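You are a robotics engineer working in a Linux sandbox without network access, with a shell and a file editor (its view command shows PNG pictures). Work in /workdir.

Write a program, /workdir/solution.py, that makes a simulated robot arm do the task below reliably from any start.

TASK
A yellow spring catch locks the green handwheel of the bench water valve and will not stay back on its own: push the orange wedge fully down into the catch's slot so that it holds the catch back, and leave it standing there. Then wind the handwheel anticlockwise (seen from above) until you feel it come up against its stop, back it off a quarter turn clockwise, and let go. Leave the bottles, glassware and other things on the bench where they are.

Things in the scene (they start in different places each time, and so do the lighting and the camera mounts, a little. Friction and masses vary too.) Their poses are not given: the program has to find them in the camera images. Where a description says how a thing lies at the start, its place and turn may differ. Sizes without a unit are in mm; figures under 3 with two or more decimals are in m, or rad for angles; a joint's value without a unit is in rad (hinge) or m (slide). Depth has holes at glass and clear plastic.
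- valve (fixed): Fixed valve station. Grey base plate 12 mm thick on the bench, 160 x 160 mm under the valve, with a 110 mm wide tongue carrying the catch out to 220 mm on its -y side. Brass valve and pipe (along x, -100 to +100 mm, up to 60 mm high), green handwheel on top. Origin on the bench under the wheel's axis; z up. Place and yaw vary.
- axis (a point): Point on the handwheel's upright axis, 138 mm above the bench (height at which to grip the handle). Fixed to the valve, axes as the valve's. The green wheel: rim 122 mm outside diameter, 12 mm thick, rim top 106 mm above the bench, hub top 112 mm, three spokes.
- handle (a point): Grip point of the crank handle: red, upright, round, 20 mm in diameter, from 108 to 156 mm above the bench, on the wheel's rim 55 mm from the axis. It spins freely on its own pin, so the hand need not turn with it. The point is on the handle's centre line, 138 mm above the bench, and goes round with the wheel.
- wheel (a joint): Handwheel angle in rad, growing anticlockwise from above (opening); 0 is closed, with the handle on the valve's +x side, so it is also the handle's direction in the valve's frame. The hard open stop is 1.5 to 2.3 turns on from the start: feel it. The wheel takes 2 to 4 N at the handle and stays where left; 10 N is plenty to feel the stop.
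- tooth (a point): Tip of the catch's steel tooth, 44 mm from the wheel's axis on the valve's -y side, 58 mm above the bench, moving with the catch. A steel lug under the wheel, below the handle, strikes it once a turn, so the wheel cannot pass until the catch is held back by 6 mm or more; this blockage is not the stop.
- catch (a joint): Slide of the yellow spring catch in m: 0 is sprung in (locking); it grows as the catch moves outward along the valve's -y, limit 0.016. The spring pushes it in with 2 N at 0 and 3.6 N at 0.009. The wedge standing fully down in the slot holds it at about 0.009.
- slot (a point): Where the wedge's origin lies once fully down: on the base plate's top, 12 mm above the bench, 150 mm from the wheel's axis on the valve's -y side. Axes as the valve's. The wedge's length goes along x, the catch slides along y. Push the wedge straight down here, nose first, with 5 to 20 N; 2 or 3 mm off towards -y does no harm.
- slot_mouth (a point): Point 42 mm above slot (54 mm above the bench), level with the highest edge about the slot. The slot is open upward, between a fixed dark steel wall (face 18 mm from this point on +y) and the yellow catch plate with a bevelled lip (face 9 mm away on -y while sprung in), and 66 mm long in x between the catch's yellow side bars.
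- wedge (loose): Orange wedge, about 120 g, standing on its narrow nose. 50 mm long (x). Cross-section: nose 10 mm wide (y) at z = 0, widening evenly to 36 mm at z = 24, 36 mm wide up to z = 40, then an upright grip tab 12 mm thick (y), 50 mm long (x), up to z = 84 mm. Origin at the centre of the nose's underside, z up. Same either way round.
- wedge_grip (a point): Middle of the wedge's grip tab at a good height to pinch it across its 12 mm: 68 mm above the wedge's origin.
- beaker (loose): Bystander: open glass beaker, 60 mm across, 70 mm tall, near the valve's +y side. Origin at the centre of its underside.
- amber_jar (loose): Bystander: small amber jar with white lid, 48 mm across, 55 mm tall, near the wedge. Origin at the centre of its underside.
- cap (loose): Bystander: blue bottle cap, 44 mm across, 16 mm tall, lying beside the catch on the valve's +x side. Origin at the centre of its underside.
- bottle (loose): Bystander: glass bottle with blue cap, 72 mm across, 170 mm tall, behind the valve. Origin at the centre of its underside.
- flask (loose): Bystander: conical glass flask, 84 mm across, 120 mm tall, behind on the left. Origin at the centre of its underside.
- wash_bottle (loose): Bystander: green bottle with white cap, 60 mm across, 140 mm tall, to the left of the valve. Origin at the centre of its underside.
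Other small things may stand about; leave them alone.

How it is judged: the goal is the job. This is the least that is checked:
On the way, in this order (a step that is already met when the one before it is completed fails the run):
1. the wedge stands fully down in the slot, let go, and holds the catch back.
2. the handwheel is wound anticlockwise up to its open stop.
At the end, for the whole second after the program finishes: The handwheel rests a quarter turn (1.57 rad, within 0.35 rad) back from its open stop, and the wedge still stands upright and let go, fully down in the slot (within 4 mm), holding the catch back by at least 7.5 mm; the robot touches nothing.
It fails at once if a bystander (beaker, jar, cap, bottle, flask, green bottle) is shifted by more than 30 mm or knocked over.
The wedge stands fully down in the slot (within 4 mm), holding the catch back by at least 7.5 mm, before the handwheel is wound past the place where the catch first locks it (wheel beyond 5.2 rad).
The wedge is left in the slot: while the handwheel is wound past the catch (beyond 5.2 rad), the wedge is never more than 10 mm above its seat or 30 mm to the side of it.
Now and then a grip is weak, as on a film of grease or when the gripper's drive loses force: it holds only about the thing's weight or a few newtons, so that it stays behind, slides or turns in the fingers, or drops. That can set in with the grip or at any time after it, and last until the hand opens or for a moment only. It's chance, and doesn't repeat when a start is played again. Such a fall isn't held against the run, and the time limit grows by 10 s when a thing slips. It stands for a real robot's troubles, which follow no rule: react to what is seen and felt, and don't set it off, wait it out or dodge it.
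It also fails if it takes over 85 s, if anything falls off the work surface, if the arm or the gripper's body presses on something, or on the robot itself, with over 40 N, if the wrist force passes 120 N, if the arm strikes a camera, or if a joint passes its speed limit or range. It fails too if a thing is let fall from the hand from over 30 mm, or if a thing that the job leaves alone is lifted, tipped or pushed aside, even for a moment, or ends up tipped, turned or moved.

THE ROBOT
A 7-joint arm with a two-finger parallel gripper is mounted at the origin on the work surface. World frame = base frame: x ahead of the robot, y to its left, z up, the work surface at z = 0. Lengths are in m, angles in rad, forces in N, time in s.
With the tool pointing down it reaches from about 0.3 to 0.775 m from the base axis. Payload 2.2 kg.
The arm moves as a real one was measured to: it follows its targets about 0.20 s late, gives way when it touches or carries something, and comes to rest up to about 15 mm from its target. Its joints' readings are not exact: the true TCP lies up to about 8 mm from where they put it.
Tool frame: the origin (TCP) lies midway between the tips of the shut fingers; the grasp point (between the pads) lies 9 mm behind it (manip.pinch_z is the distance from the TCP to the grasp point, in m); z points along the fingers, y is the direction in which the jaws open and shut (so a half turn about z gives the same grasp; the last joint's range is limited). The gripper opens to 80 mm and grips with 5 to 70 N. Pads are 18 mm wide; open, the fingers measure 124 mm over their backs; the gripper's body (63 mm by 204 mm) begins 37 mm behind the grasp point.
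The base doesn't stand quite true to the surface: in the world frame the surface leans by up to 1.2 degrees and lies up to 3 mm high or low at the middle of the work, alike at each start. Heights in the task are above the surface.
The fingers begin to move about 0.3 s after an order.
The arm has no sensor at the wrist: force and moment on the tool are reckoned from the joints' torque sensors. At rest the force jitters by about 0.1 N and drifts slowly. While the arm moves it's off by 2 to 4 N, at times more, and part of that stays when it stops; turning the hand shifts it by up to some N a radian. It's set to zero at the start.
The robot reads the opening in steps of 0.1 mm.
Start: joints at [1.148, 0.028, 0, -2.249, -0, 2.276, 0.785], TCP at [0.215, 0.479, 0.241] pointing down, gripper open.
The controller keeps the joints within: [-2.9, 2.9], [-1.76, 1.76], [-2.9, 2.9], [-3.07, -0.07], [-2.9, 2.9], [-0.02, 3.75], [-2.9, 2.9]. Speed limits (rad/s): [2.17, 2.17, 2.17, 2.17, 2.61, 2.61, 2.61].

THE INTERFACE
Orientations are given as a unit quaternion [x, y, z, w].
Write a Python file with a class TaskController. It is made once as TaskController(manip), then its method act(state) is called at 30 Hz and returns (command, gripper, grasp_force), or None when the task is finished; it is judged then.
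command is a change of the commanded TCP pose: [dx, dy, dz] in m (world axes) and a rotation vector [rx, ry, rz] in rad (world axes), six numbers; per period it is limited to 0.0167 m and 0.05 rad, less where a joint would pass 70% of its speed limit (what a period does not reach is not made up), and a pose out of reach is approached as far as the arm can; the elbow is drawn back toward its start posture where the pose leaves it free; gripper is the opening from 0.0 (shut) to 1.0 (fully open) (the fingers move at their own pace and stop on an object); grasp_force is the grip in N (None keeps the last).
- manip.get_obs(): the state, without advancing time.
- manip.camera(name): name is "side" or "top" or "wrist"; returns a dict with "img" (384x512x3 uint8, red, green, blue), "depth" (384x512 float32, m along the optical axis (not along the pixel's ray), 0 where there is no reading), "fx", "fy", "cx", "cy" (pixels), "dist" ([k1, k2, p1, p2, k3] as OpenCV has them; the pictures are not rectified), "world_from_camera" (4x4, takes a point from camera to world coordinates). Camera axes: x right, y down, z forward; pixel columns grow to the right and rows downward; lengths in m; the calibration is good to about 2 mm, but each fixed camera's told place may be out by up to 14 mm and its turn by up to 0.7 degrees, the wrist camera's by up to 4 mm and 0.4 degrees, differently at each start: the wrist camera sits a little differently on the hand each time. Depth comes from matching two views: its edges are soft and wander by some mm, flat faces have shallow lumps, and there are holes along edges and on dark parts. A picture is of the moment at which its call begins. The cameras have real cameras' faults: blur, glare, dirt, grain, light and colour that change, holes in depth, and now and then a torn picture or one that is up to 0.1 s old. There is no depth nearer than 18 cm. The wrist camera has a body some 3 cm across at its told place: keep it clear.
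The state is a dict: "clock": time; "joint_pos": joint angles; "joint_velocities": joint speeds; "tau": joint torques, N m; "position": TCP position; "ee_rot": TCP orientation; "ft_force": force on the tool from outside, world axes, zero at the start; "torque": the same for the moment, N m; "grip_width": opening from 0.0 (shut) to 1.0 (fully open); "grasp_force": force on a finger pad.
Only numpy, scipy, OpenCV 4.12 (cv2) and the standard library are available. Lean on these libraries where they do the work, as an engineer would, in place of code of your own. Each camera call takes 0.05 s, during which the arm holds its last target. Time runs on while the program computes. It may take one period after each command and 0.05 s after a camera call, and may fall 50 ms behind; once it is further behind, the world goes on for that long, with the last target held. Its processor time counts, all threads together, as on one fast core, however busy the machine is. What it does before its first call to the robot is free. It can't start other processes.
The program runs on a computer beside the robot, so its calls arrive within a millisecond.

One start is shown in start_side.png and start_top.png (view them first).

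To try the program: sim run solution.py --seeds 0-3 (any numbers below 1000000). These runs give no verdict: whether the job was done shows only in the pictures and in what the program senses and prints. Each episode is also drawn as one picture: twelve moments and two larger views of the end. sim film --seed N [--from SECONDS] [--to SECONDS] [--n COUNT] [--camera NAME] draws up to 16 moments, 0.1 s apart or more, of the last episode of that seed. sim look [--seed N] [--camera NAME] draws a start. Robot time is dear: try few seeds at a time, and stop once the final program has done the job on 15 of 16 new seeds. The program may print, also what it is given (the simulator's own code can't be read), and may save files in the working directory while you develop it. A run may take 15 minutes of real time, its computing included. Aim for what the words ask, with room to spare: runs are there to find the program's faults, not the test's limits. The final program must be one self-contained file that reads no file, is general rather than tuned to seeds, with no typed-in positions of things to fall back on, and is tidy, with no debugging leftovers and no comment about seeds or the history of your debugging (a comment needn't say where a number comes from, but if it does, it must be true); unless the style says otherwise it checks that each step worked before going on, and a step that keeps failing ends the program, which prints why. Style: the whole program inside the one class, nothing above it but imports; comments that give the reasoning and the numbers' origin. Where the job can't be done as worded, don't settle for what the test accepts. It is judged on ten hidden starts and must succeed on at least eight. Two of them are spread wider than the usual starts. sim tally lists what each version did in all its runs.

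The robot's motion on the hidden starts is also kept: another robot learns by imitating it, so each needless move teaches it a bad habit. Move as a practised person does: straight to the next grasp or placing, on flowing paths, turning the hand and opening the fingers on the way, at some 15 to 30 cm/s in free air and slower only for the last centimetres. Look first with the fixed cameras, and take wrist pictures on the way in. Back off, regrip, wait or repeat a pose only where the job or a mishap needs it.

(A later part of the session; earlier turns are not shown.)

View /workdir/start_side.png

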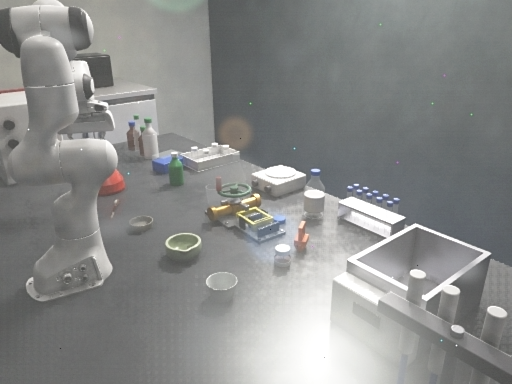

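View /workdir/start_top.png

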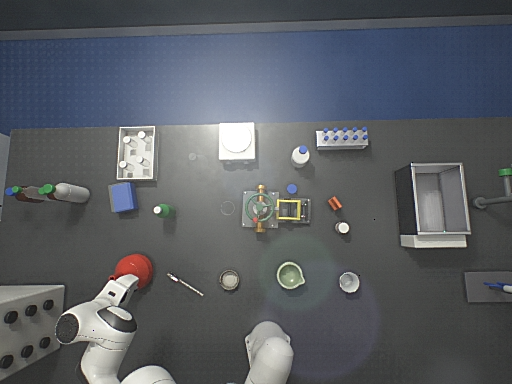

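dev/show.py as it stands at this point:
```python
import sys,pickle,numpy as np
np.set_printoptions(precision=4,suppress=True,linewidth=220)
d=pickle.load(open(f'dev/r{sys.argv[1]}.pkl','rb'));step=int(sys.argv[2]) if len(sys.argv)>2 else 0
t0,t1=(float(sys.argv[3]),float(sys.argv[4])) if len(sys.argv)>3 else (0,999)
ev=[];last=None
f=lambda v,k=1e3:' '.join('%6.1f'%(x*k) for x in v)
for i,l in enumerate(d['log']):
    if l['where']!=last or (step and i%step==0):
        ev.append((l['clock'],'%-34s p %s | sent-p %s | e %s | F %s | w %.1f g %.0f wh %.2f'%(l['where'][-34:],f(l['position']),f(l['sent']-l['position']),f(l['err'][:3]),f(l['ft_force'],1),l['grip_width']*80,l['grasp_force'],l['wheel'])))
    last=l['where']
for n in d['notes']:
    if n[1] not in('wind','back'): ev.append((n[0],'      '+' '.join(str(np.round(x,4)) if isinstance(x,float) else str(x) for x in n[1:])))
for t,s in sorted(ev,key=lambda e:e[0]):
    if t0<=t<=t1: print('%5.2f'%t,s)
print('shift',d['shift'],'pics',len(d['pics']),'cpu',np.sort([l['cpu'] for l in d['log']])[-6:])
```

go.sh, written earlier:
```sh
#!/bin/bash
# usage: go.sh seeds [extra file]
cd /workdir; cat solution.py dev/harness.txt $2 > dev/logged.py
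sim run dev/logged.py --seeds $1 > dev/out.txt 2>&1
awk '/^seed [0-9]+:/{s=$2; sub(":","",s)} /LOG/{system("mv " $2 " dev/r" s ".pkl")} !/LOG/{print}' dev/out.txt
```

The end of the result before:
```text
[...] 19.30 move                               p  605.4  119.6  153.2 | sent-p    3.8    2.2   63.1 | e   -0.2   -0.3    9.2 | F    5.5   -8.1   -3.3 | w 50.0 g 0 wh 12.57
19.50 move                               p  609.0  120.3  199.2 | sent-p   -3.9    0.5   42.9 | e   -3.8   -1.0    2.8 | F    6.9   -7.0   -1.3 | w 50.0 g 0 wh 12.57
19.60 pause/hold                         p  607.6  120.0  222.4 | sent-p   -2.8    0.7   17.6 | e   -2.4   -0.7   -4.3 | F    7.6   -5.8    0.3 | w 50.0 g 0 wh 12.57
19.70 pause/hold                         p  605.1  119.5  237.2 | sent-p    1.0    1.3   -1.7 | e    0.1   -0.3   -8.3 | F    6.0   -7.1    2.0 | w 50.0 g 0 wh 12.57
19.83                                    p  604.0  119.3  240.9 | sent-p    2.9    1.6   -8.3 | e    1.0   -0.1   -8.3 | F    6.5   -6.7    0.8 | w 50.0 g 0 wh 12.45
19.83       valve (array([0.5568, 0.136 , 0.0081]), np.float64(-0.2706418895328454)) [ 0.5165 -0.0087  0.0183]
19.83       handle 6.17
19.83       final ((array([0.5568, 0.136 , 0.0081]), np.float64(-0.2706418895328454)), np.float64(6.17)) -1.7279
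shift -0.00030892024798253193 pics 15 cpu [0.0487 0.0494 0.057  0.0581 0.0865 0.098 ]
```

```bash
cd /workdir; cat >> dev/fric.py <<'E'
print()
# residual in task space, as J @ (b*qd + f*tanh(qd/.02)) with qd from the commands
P=np.array([l[0]['position'] for l in log]);RR=R.from_quat([l[0]['ee_rot'] for l in log]);C=np.array([l[1] for l in log]);CR=R.from_quat([l[2] for l in log])
from scipy.spatial.transform import Slerp
Js=[fk(q)[2] for q in Q]
for lag in (.2,.22,.25):
  tt=np.clip(t-lag,0,None)
  E=np.c_[np.stack([np.interp(tt,t,C[:,k]) for k in range(3)],1)-P,(Slerp(t,CR)(tt)*RR.inv()).as_rotvec()]
  W=np.repeat([1,.15],3)
  S=np.zeros(7);A=[]
  for J,v in zip(Js,V):
    S=np.where(abs(v)>.015,np.sign(v),S*.995)
    A.append(np.c_[J*v,J*S]*W[:,None])
  A=np.vstack(A);w=np.linalg.lstsq(A,(E*W).ravel(),rcond=None)[0];r=(A@w-(E*W).ravel()).reshape(-1,6)
  print(lag,w[:7],w[7:],(E*W).std(0)*1e3,r.std(0)*1e3)
E
python3 dev/fric.py | tail -3; dev/go.sh 1-4
```

```text
0.2 [0.0019 0.1175 0.0178 0.1058 0.0717 0.1708 0.0411] [0.0033 0.0004 0.001  0.0022 0.0091 0.004  0.015 ] [8.3626 4.4125 3.5559 1.7263 1.4095 2.1506] [2.7772 1.7882 3.1718 1.0489 1.1237 0.8543]
0.22 [-0.0182  0.0977 -0.0013  0.0855  0.0468  0.151   0.0205] [0.0033 0.0004 0.001  0.0023 0.0094 0.004  0.0151] [7.5365 2.8028 3.1745 1.7277 1.4085 1.737 ] [2.8164 1.7195 3.1213 1.0235 1.1057 0.8294]
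0.25 [-0.0488  0.068  -0.0281  0.0551  0.0103  0.1217 -0.0103] [0.0033 0.0004 0.0008 0.0024 0.0099 0.004  0.0152] [6.5964 3.9148 2.8499 1.7299 1.407  1.7344] [2.9086 1.7014 3.0573 0.9945 1.0866 0.8083]
seed 1: ran (25.05 s)
  peaks (forces smoothed over 0.04 s; joint_speed as a share of its limit): {'wrist_N': 20.92, 'joint_speed': 0.65}
  printed:
seed 2: ran (22.68 s, 0.05 s of it while the program computed)
  peaks (forces smoothed over 0.04 s; joint_speed as a share of its limit): {'wrist_N': 21.4, 'joint_speed': 0.62}
  printed:
seed 3: ran (24.2 s)
  peaks (forces smoothed over 0.04 s; joint_speed as a share of its limit): {'wrist_N': 22.07, 'joint_speed': 0.47}
  printed:
seed 4: ran (22.72 s)
  peaks (forces smoothed over 0.04 s; joint_speed as a share of its limit): {'wrist_N': 20.15, 'joint_speed': 0.36}
  printed:
seed 1 drawn, picture: /workdir/pics/film_14_1.png
seed 2 drawn, picture: /workdir/pics/film_14_2.png
seed 3 drawn, picture: /workdir/pics/film_14_3.png
seed 4 drawn, picture: /workdir/pics/film_14_4.png
4 run
```

```bash
cd /workdir; cat > dev/sum.py <<'E'
import sys,pickle,numpy as np
np.set_printoptions(precision=1,suppress=True,linewidth=220)
for s in sys.argv[1:]:
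    d=pickle.load(open(f'dev/r{s}.pkl','rb'));L=d['log'];N=d['notes']
    ph=[];last=None
    for l in L:
        w=l['where'].split('/')[0]
        if w!=last: ph.append('%s@%.1f'%(w[:9],l['clock']))
        last=w
    print('==',s,'shift %.1f'%(d['shift']*1e3),' '.join(ph))
    W=[n for n in N if n[1]=='wind']
    if W: print('  turns %.2f start %.2f maxF(run) %.1f'%((W[-1][2]-W[0][2])/6.283,W[0][2],max([n[4] for n in W[:-20]] or [0])),end=' ')
    print('seat',[np.array(n[2:4])*1e3 for n in N if n[1]=='seat'],'final',[round(n[-1],2) for n in N if n[1]=='final'],'handle',[n[2] and round(float(n[2]),2) for n in N if n[1]=='handle'])
    V=[n[3] for n in N if n[1]=='valve' and n[2] is not None]
    print('  slot xy',[tuple(np.round((v-V[-1])[:2]*1e3).astype(int).tolist()) for v in V],'failed',sum(n[1]=='valve' and n[2] is None for n in N),'wedge share',[round(float(n[4]),2) for n in N if n[1]=='wedge' and n[0]>1])
    g=[(l['clock'],l['grasp_force'],l['grip_width']*80) for l in L if l['opening']==0 and 'close_on' not in l['where']]
    if g: g=np.array(g);print('  grip force',g[:,1].min().round(),g[:,1].max().round(),'widths',sorted(set(g[:,2].round(1).tolist()))[:14])
    P=[l for l in L if l['where']=='press_wedge']
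    if P: print('  press: err0',P[0]['err'][:3]*1e3,'dF max',np.abs(np.array([l['ft_force'] for l in P])-P[0]['ft_force']).max(0),[np.round(n[2:],4).tolist() for n in N if n[1]=='pressed'])
    for n in N:
        if n[1]=='mishap': print('  MISHAP',n)
E
python3 dev/sum.py 0 1 2 3 4; python3 dev/show.py 1 9 0 14 | cut -c1-175
```

```text
== 0 shift -0.3 survey@0.0 pick_wedg@0.1 carry_wed@5.1 press_wed@7.7 cross_to_@9.9 grip_hand@11.1 wind_to_s@12.9 turn_to@17.3 let_go@18.4 move@18.9 pause@19.6 @19.8
  turns 1.60 start 4.12 maxF(run) 6.8 seat [array([ 1.2, -0.3])] final [np.float64(-1.73)] handle [4.13, None, 4.12, 4.12, 6.17]
  slot xy [(-4, 4), (-6, -3), (-5, -2), (-4, -1), (-5, 0), (-5, -1), (-4, -1), (-3, 0), (0, 0)] failed 0 wedge share [0.93, 0.93, 0.97, 0.96, 0.98, 0.97]
  grip force 50.0 50.0 widths [11.6, 19.1]
  press: err0 [2.8 1.  8.3] dF max [ 3.9  2.5 15.9] []
== 1 shift 3.7 survey@0.0 pick_wedg@0.1 carry_wed@5.1 press_wed@9.6 cross_to_@12.1 grip_hand@13.7 wind_to_s@15.6 turn_to@21.1 let_go@22.3 move@22.7 pause@23.5 @23.7
  turns 1.88 start 2.34 maxF(run) 7.3 seat [array([ 1.4, -0.3])] final [np.float64(-1.84)] handle [2.38, None, None, 2.38, 2.34, 6.04]
  slot xy [(-22, 18), (-7, -2), (-5, -2), (-4, -2), (-4, -2), (-4, -3), (-3, -2), (-2, -1), (-1, 0), (0, 0)] failed 0 wedge share [0.96, 0.96, 0.96, 0.99, 0.96]
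  grip force 23.0 50.0 widths [11.6, 11.8, 19.1]
  press: err0 [-2.1  1.2  0. ] dF max [ 6.   1.6 19.8] []
== 2 shift 0.7 survey@0.0 pick_wedg@0.1 carry_wed@5.1 press_wed@7.4 cross_to_@9.7 grip_hand@11.4 wind_to_s@13.1 turn_to@18.9 let_go@19.9 move@20.4 pause@21.1 @21.3
  turns 1.93 start 2.06 maxF(run) 6.3 seat [array([ 0.8, -0.1])] final [np.float64(-1.74)] handle [2.04, None, None, 2.1, 2.06, 2.06, 6.16]
  slot xy [(2, 6), (-7, -4), (-5, -2), (-5, -1), (-4, 0), (-4, -1), (-4, -1), (-3, -1), (-1, 1), (-1, 1), (0, 0)] failed 0 wedge share [0.98, 0.98, 0.97, 0.97, 0.98]
  grip force 49.0 50.0 widths [11.6, 19.1]
  press: err0 [1.2 1.7 5.8] dF max [ 7.9  2.3 29.3] []
== 3 shift 0.7 survey@0.0 pick_wedg@0.1 carry_wed@5.7 press_wed@9.0 cross_to_@11.2 grip_hand@12.8 wind_to_s@14.6 turn_to@20.4 let_go@21.4 move@21.9 pause@22.6 @22.9
  turns 1.93 start 2.05 maxF(run) 6.8 seat [array([ 0.8, -0.3])] final [np.float64(-1.74)] handle [2.11, None, None, 2.11, 2.07, 2.05, 6.16]
  slot xy [(-11, -9), (-7, -5), (-6, -4), (-5, -3), (-5, -2), (-5, -3), (-4, -3), (-3, -2), (-2, 0), (-1, 0), (0, 0)] failed 0 wedge share [0.98, 0.98, 0.99, 0.98, 0.99]
  grip force 49.0 50.0 widths [11.6, 19.1]
  press: err0 [ 2.2 -0.1  8.4] dF max [ 3.8  2.1 11.2] []
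== 4 shift 1.2 survey@0.0 pick_wedg@0.1 carry_wed@5.0 press_wed@7.7 cross_to_@9.8 grip_hand@11.4 wind_to_s@13.3 turn_to@18.9 let_go@20.0 move@20.4 pause@21.2 @21.4
  turns 1.91 start 2.17 maxF(run) 8.3 seat [array([ 0.2, -0.3])] final [np.float64(-1.69)] handle [2.2, None, None, 2.23, 2.17, 2.17, 6.21]
  slot xy [(-24, 5), (-8, -3), (-6, -1), (-5, 0), (-5, 0), (-5, 0), (-5, 0), (-4, -1), (-3, 0), (-2, 1), (-1, 2), (0, 0)] failed 0 wedge share [0.95, 0.95, 0.96, 0.97, 0.99]
  grip force 50.0 50.0 widths [11.6, 19.1]
  press: err0 [2.6 0.4 6.1] dF max [ 2.3  4.5 11.7] []
 0.00 survey                             p  215.3  478.6  240.6 | sent-p    0.0    0.0    0.0 | e    0.0    0.0    0.0 | F    0.0    0.0    0.0 | w 80.0 g 0 wh 0.00
 0.13 pick_wedge/move                    p  215.3  478.6  240.6 | sent-p    1.4   -6.9   -0.3 | e   -0.0   -0.0   -0.0 | F   -0.0    0.0   -0.0 | w 80.0 g 0 wh 2.38
 0.13       valve (array([ 0.559 ,  0.2722, -0.0002]), np.float64(0.2634578796292777)) [0.5981 0.1271 0.0087]
 0.13       handle 2.38
 0.13       wedge [ 0.3853 -0.3501 -0.0117] [-1.5479  0.0204 -0.0057] 0.9231 117
 0.13       wedge [ 0.3855 -0.3496 -0.0117] [ 1.5308 -0.02    0.007 ] 0.9145 117
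 0.13       wedge [ 0.3853 -0.3501 -0.0117] [ 1.5937 -0.0204  0.0057] 0.9231 117
 0.13       wedge [ 0.3853 -0.3501 -0.0117] [ 1.5937 -0.0204  0.0057] 0.9231 117
 0.13       survey [(array([ 0.3853, -0.3501, -0.0117]), np.float64(0.9230769230769231))]
 0.40 pick_wedge/move                    p  216.8  471.3  236.5 | sent-p   10.5  -49.6    5.6 | e    0.9   -4.1    3.8 | F    0.0    3.2    0.2 | w 80.0 g 0 wh 2.38
 0.70 pick_wedge/move                    p  238.3  409.0  235.3 | sent-p   -1.8  -81.5    7.9 | e   -7.5   -5.8    2.5 | F    1.6    2.4   -1.8 | w 57.9 g 0 wh 2.38
 1.00 pick_wedge/move                    p  251.1  312.6  237.8 | sent-p    0.6  -69.6   -3.5 | e   -2.1    2.6   -3.2 | F    1.1    3.8    1.4 | w 50.0 g 0 wh 2.38
 1.30 pick_wedge/move                    p  266.1  224.7  230.8 | sent-p    6.7  -66.5    1.5 | e    1.0    2.3    0.4 | F    1.6    4.1    1.7 | w 50.0 g 0 wh 2.38
 1.60 pick_wedge/move                    p  286.4  137.0  228.1 | sent-p    1.8  -65.8    0.8 | e   -1.2    1.9   -0.2 | F    3.1    3.8   -0.8 | w 50.0 g 0 wh 2.38
 1.90 pick_wedge/move                    p  300.6   49.8  226.6 | sent-p    9.3  -65.2   -3.5 | e    2.7    1.0   -2.0 | F    2.3    2.3    0.5 | w 50.0 g 0 wh 2.38
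 2.20 pick_wedge/move                    p  314.5  -33.4  222.3 | sent-p   22.0  -74.9   -2.3 | e    6.9   -3.9   -1.0 | F    1.5    2.8   -2.4 | w 50.0 g 0 wh 2.38
 2.50 pick_wedge/move                    p  335.7 -124.1  222.1 | sent-p   22.6  -74.2  -11.0 | e    3.8   -1.3   -4.1 | F    0.8    4.0   -1.0 | w 50.0 g 0 wh 2.38
 2.80 pick_wedge/move                    p  354.8 -210.5  214.3 | sent-p   24.4  -78.1   -5.1 | e    2.8   -2.9    0.4 | F    1.3    5.1   -1.5 | w 50.0 g 0 wh 2.38
 3.07       wedge [ 0.4037 -0.3742  0.0045] [ 1.591  -0.0204  0.0058] 0.9633 740
 3.07       wedge [ 0.4037 -0.3742  0.0045] [ 1.591  -0.0204  0.0058] 0.9633 740
 3.15 pick_wedge/move                    p  377.6 -311.7  215.9 | sent-p   18.3  -49.2  -26.8 | e    0.3   -0.6   -4.9 | F    2.3    3.6    0.2 | w 50.0 g 0 wh 2.38
 3.28       wedge [ 0.4025 -0.376   0.0039] [ 1.6024  0.0098 -0.0081] 0.96 797
 3.50 pick_wedge/move                    p  395.2 -357.9  181.8 | sent-p    7.3  -22.9  -40.5 | e   -2.9   -0.3   -0.2 | F    2.9    4.2   -0.1 | w 50.0 g 0 wh 2.38
 3.50       wedge [ 0.4015 -0.3755  0.0036] [ 1.5923  0.0105 -0.0042] 0.9933 1031
 3.72       wedge [ 0.4007 -0.3749  0.0033] [ 1.5955  0.0103 -0.0042] 0.9567 889
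 3.90 pick_wedge/move                    p  399.5 -375.3  124.1 | sent-p    7.5   -6.3  -36.5 | e    0.5    3.9    0.9 | F    1.2    3.8    0.6 | w 50.0 g 0 wh 2.38
 4.20 pick_wedge/move                    p  401.2 -373.9   81.7 | sent-p    5.0   -9.7  -16.8 | e   -0.0   -0.5    3.1 | F    2.0    3.0   -0.9 | w 50.0 g 0 wh 2.38
 4.30 pick_wedge/hold                    p  400.5 -375.0   71.5 | sent-p    6.5   -8.1   -6.0 | e    0.8    0.4    5.3 | F    1.5    3.8   -0.6 | w 50.0 g 0 wh 2.38
 4.37 pick_wedge/close_on/hold           p  400.3 -376.0   67.0 | sent-p    6.9   -6.3   -1.4 | e    0.9    1.3    4.5 | F    0.5    3.9   -1.3 | w 50.0 g 0 wh 2.38
 4.50 pick_wedge/close_on/hold           p  401.7 -377.3   63.6 | sent-p    4.9   -3.4    1.8 | e   -0.4    2.5    2.4 | F    0.5    2.8   -0.8 | w 50.0 g 0 wh 2.38
 4.80 pick_wedge/close_on/hold           p  404.5 -377.2   60.4 | sent-p   -2.2   -0.9    9.3 | e   -3.2    2.4    4.4 | F    0.6    3.3   -0.6 | w 40.8 g 0 wh 2.38
 5.10 carry_wedge/move                   p  404.0 -379.0   63.5 | sent-p   -4.3    5.7    8.6 | e   -2.6    4.2    1.3 | F    3.3    3.6   -2.8 | w 11.6 g 47 wh 2.38
 5.40 carry_wedge/move                   p  402.4 -376.0   68.2 | sent-p   -3.4    3.0   46.2 | e   -1.1    1.2    2.4 | F    1.5    3.2   -1.6 | w 11.8 g 23 wh 2.38
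 5.70 carry_wedge/move                   p  408.3 -376.7  117.1 | sent-p  -11.6   22.5   50.5 | e   -6.9    2.1    4.8 | F    1.0    2.0   -1.5 | w 11.8 g 23 wh 2.38
 6.00 carry_wedge/move                   p  408.3 -351.5  165.3 | sent-p   13.5   56.0   -2.0 | e    3.4    3.6   -8.1 | F   -2.2   -0.5    0.6 | w 11.8 g 23 wh 2.38
 6.30 carry_wedge/move                   p  434.7 -280.5  156.9 | sent-p   11.4   36.6   11.1 | e   -0.2   -7.9    3.0 | F   -1.5    1.9   -2.5 | w 11.8 g 23 wh 2.38
 6.60 carry_wedge/move                   p  458.2 -228.5  160.4 | sent-p   10.4   48.5    9.0 | e   -0.1    1.8   -0.0 | F   -0.3   -0.9   -1.6 | w 11.8 g 23 wh 2.38
 6.90 carry_wedge/move                   p  480.2 -161.5  162.8 | sent-p   14.4   39.9    4.1 | e    1.6   -3.6   -1.9 | F   -2.3   -0.0   -2.4 | w 11.8 g 23 wh 2.38
 7.20 carry_wedge/move                   p  498.2 -102.1  163.3 | sent-p   27.6   39.6    2.3 | e    7.2   -1.4   -1.9 | F   -5.1   -1.7   -1.5 | w 11.8 g 23 wh 2.38
 7.50 carry_wedge/move                   p  526.2  -42.2  165.3 | sent-p   26.7   42.9   -3.6 | e    2.8    0.3   -3.4 | F   -5.7    0.0   -0.3 | w 11.8 g 23 wh 2.38
 7.80 carry_wedge/move                   p  551.3   19.8  160.6 | sent-p   25.5   41.7    4.7 | e    1.3   -0.1    1.9 | F   -3.4   -0.7    0.1 | w 11.8 g 23 wh 2.38
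 7.93       valve (array([0.5713, 0.2501, 0.0087]), np.float64(0.28504299845518666)) [0.6134 0.1063 0.0223]
 8.08 carry_wedge/hold                   p  573.2   75.0  164.7 | sent-p   33.9   34.7    2.1 | e    1.7    2.9   -1.8 | F   -3.9    0.3    0.4 | w 11.8 g 23 wh 2.38
 8.15 carry_wedge/hold                   p  578.5   86.3  165.4 | sent-p   36.4   29.5    2.6 | e    2.1    4.8   -2.1 | F   -4.2    0.3    0.3 | w 11.8 g 23 wh 2.38
 8.15       valve (array([0.572 , 0.2504, 0.0089]), np.float64(0.29350946003125494)) [0.6153 0.1067 0.0208]
 8.23 carry_wedge/move                   p  587.5   99.7  166.6 | sent-p   34.4   17.6   -0.2 | e    2.8    2.9   -1.6 | F   -4.2    1.7   -0.9 | w 11.8 g 23 wh 2.38
 8.37       valve (array([0.572 , 0.25  , 0.0087]), np.float64(0.30272959402395755)) [0.6166 0.1068 0.0205]
 8.55 carry_wedge/move                   p  617.2  117.7  162.9 | sent-p    4.8  -10.5  -19.3 | e   -1.9   -1.9   -0.1 | F   -4.2    0.8    1.1 | w 11.8 g 23 wh 2.38
 8.58       valve (array([0.5732, 0.2498, 0.0085]), np.float64(0.29464755728427755)) [0.6166 0.1062 0.0202]
 8.70 carry_wedge/hold                   p  617.1  113.2  149.9 | sent-p    0.1  -11.9  -19.9 | e   -3.3   -1.9   -0.3 | F   -4.8   -0.2   -0.4 | w 11.8 g 23 wh 2.38
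 8.90 carry_wedge/hold                   p  615.4  105.4  131.8 | sent-p   -2.5   -5.0   -4.3 | e   -4.9   -0.7   -0.4 | F   -4.9    0.2    0.4 | w 11.8 g 23 wh 2.38
 9.20 carry_wedge/hold                   p  613.1  102.3  122.7 | sent-p   -2.6    0.0   12.6 | e   -3.1    1.1    5.4 | F   -4.0    0.2   -0.3 | w 11.8 g 23 wh 2.38
 9.50 carry_wedge/hold                   p  613.4  102.4  127.6 | sent-p   -7.2    1.0    7.8 | e   -3.5    1.1    0.6 | F   -3.8   -0.1   -1.3 | w 11.8 g 23 wh 2.38
 9.60 press_wedge                        p  612.1  102.3  128.2 | sent-p   -5.7    1.7    5.2 | e   -2.1    1.2    0.0 | F   -3.7    0.5   -1.0 | w 11.8 g 23 wh 2.38
 9.80 press_wedge                        p  609.9  102.7  126.7 | sent-p   -2.2    2.0   -2.5 | e    0.2    0.8    0.8 | F   -4.3    0.1    0.3 | w 11.8 g 23 wh 2.38
10.10 press_wedge                        p  607.5  103.1  118.4 | sent-p    4.7    2.3  -17.1 | e    3.3    0.7   -5.8 | F   -4.4   -0.3    0.5 | w 11.8 g 23 wh 2.38
10.40 press_wedge                        p  606.8  107.0   99.1 | sent-p    9.3   -1.8  -10.8 | e    3.9   -3.2   -1.5 | F   -4.0    1.6    2.0 | w 11.8 g 23 wh 2.38
10.70 press_wedge                        p  609.5  106.9   91.7 | sent-p    8.1   -1.7  -12.2 | e    1.3   -3.1   -8.2 | F   -4.2    0.5    4.6 | w 11.6 g 50 wh 2.38
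11.00 press_wedge                        p  609.8  106.4   82.0 | sent-p    8.0   -1.1  -10.0 | e    0.9   -2.5   -6.1 | F   -2.2    0.7    0.8 | w 11.6 g 50 wh 2.38
11.30 press_wedge                        p  610.1  106.4   78.6 | sent-p    8.3   -1.1  -12.7 | e    0.6   -2.5   -8.7 | F   -5.4    1.4    5.3 | w 11.6 g 50 wh 2.38
11.60 press_wedge                        p  610.6  106.5   78.4 | sent-p    8.0   -1.2  -19.4 | e    0.1   -2.6  -16.0 | F   -6.3    1.8    9.4 | w 11.6 g 50 wh 2.38
11.67 press_wedge/let_go/hold            p  610.9  106.5   78.3 | sent-p    1.7   -0.3   -4.4 | e    0.0    0.0    0.0 | F   -6.6    1.3   10.1 | w 11.6 g 50 wh 2.38
11.90 press_wedge/let_go/hold            p  611.3  106.8   78.5 | sent-p   -0.4   -0.2   -0.2 | e   -0.4   -0.2   -0.2 | F   -4.4    0.3    3.2 | w 11.6 g 50 wh 2.38
12.13 cross_to_handle/move               p  611.1  106.8   78.3 | sent-p   -0.3   -0.4    0.9 | e   -0.2   -0.2    0.1 | F   -2.6   -0.3   -0.5 | w 24.0 g 0 wh 2.38
12.20 cross_to_handle/move               p  611.1  106.8   78.3 | sent-p   -0.4   -0.4    4.8 | e   -0.2   -0.2    0.1 | F   -2.5   -0.2   -0.6 | w 30.5 g 0 wh 2.38
12.50 cross_to_handle/move               p  612.8  106.9   84.1 | sent-p   -3.7   -0.9   61.1 | e   -1.8   -0.3    7.8 | F   -3.4    0.3   -1.3 | w 45.0 g 0 wh 2.38
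12.80 cross_to_handle/move               p  615.7  106.1  155.8 | sent-p  -16.2    7.4   61.1 | e   -4.8    0.4    2.0 | F   -4.6    0.2   -1.3 | w 45.0 g 0 wh 2.38
12.87       valve (array([0.5728, 0.2496, 0.0084]), np.float64(0.2950807462787999)) [0.6162 0.106  0.0201]
12.87       handle None
12.87       seat 0.0014 -0.0003 229 0.0296
13.08       valve (array([0.5739, 0.25  , 0.0085]), np.float64(0.2899646754607439)) [0.6166 0.1062 0.0203]
13.08       handle None
13.20 cross_to_handle/move               p  597.9  132.1  225.0 | sent-p  -31.5   43.8    1.2 | e   -2.2    2.3   -2.6 | F   -4.9   -1.0    1.4 | w 45.0 g 0 wh 2.38
13.30       valve (array([0.5746, 0.2509, 0.0092]), np.float64(0.29248025129359423)) [0.6177 0.1072 0.0211]
13.30       handle 2.38
13.52       valve (array([0.5747, 0.2525, 0.0099]), np.float64(0.2988282582475439)) [0.6186 0.1091 0.0217]
13.52       handle 2.34
13.60 cross_to_handle/move               p  559.1  208.2  224.1 | sent-p  -30.3   31.3   11.2 | e   -0.4   -4.7    1.9 | F   -2.8   -0.5   -0.5 | w 45.0 g 0 wh 2.34
13.70 grip_handle/move                   p  549.8  223.2  227.9 | sent-p  -28.9   33.0    5.0 | e   -0.5   -2.0   -1.7 | F   -2.7   -0.8   -0.9 | w 45.0 g 0 wh 2.34
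13.90 grip_handle/move                   p  529.3  255.9  229.1 | sent-p  -14.3   21.1  -12.3 | e    3.3    0.2   -2.1 | F   -4.2    1.0   -1.3 | w 45.0 g 0 wh 2.34
shift 0.0036543996503830074 pics 15 cpu [0.0428 0.0431 0.0617 0.0698 0.0955 0.1157]
```

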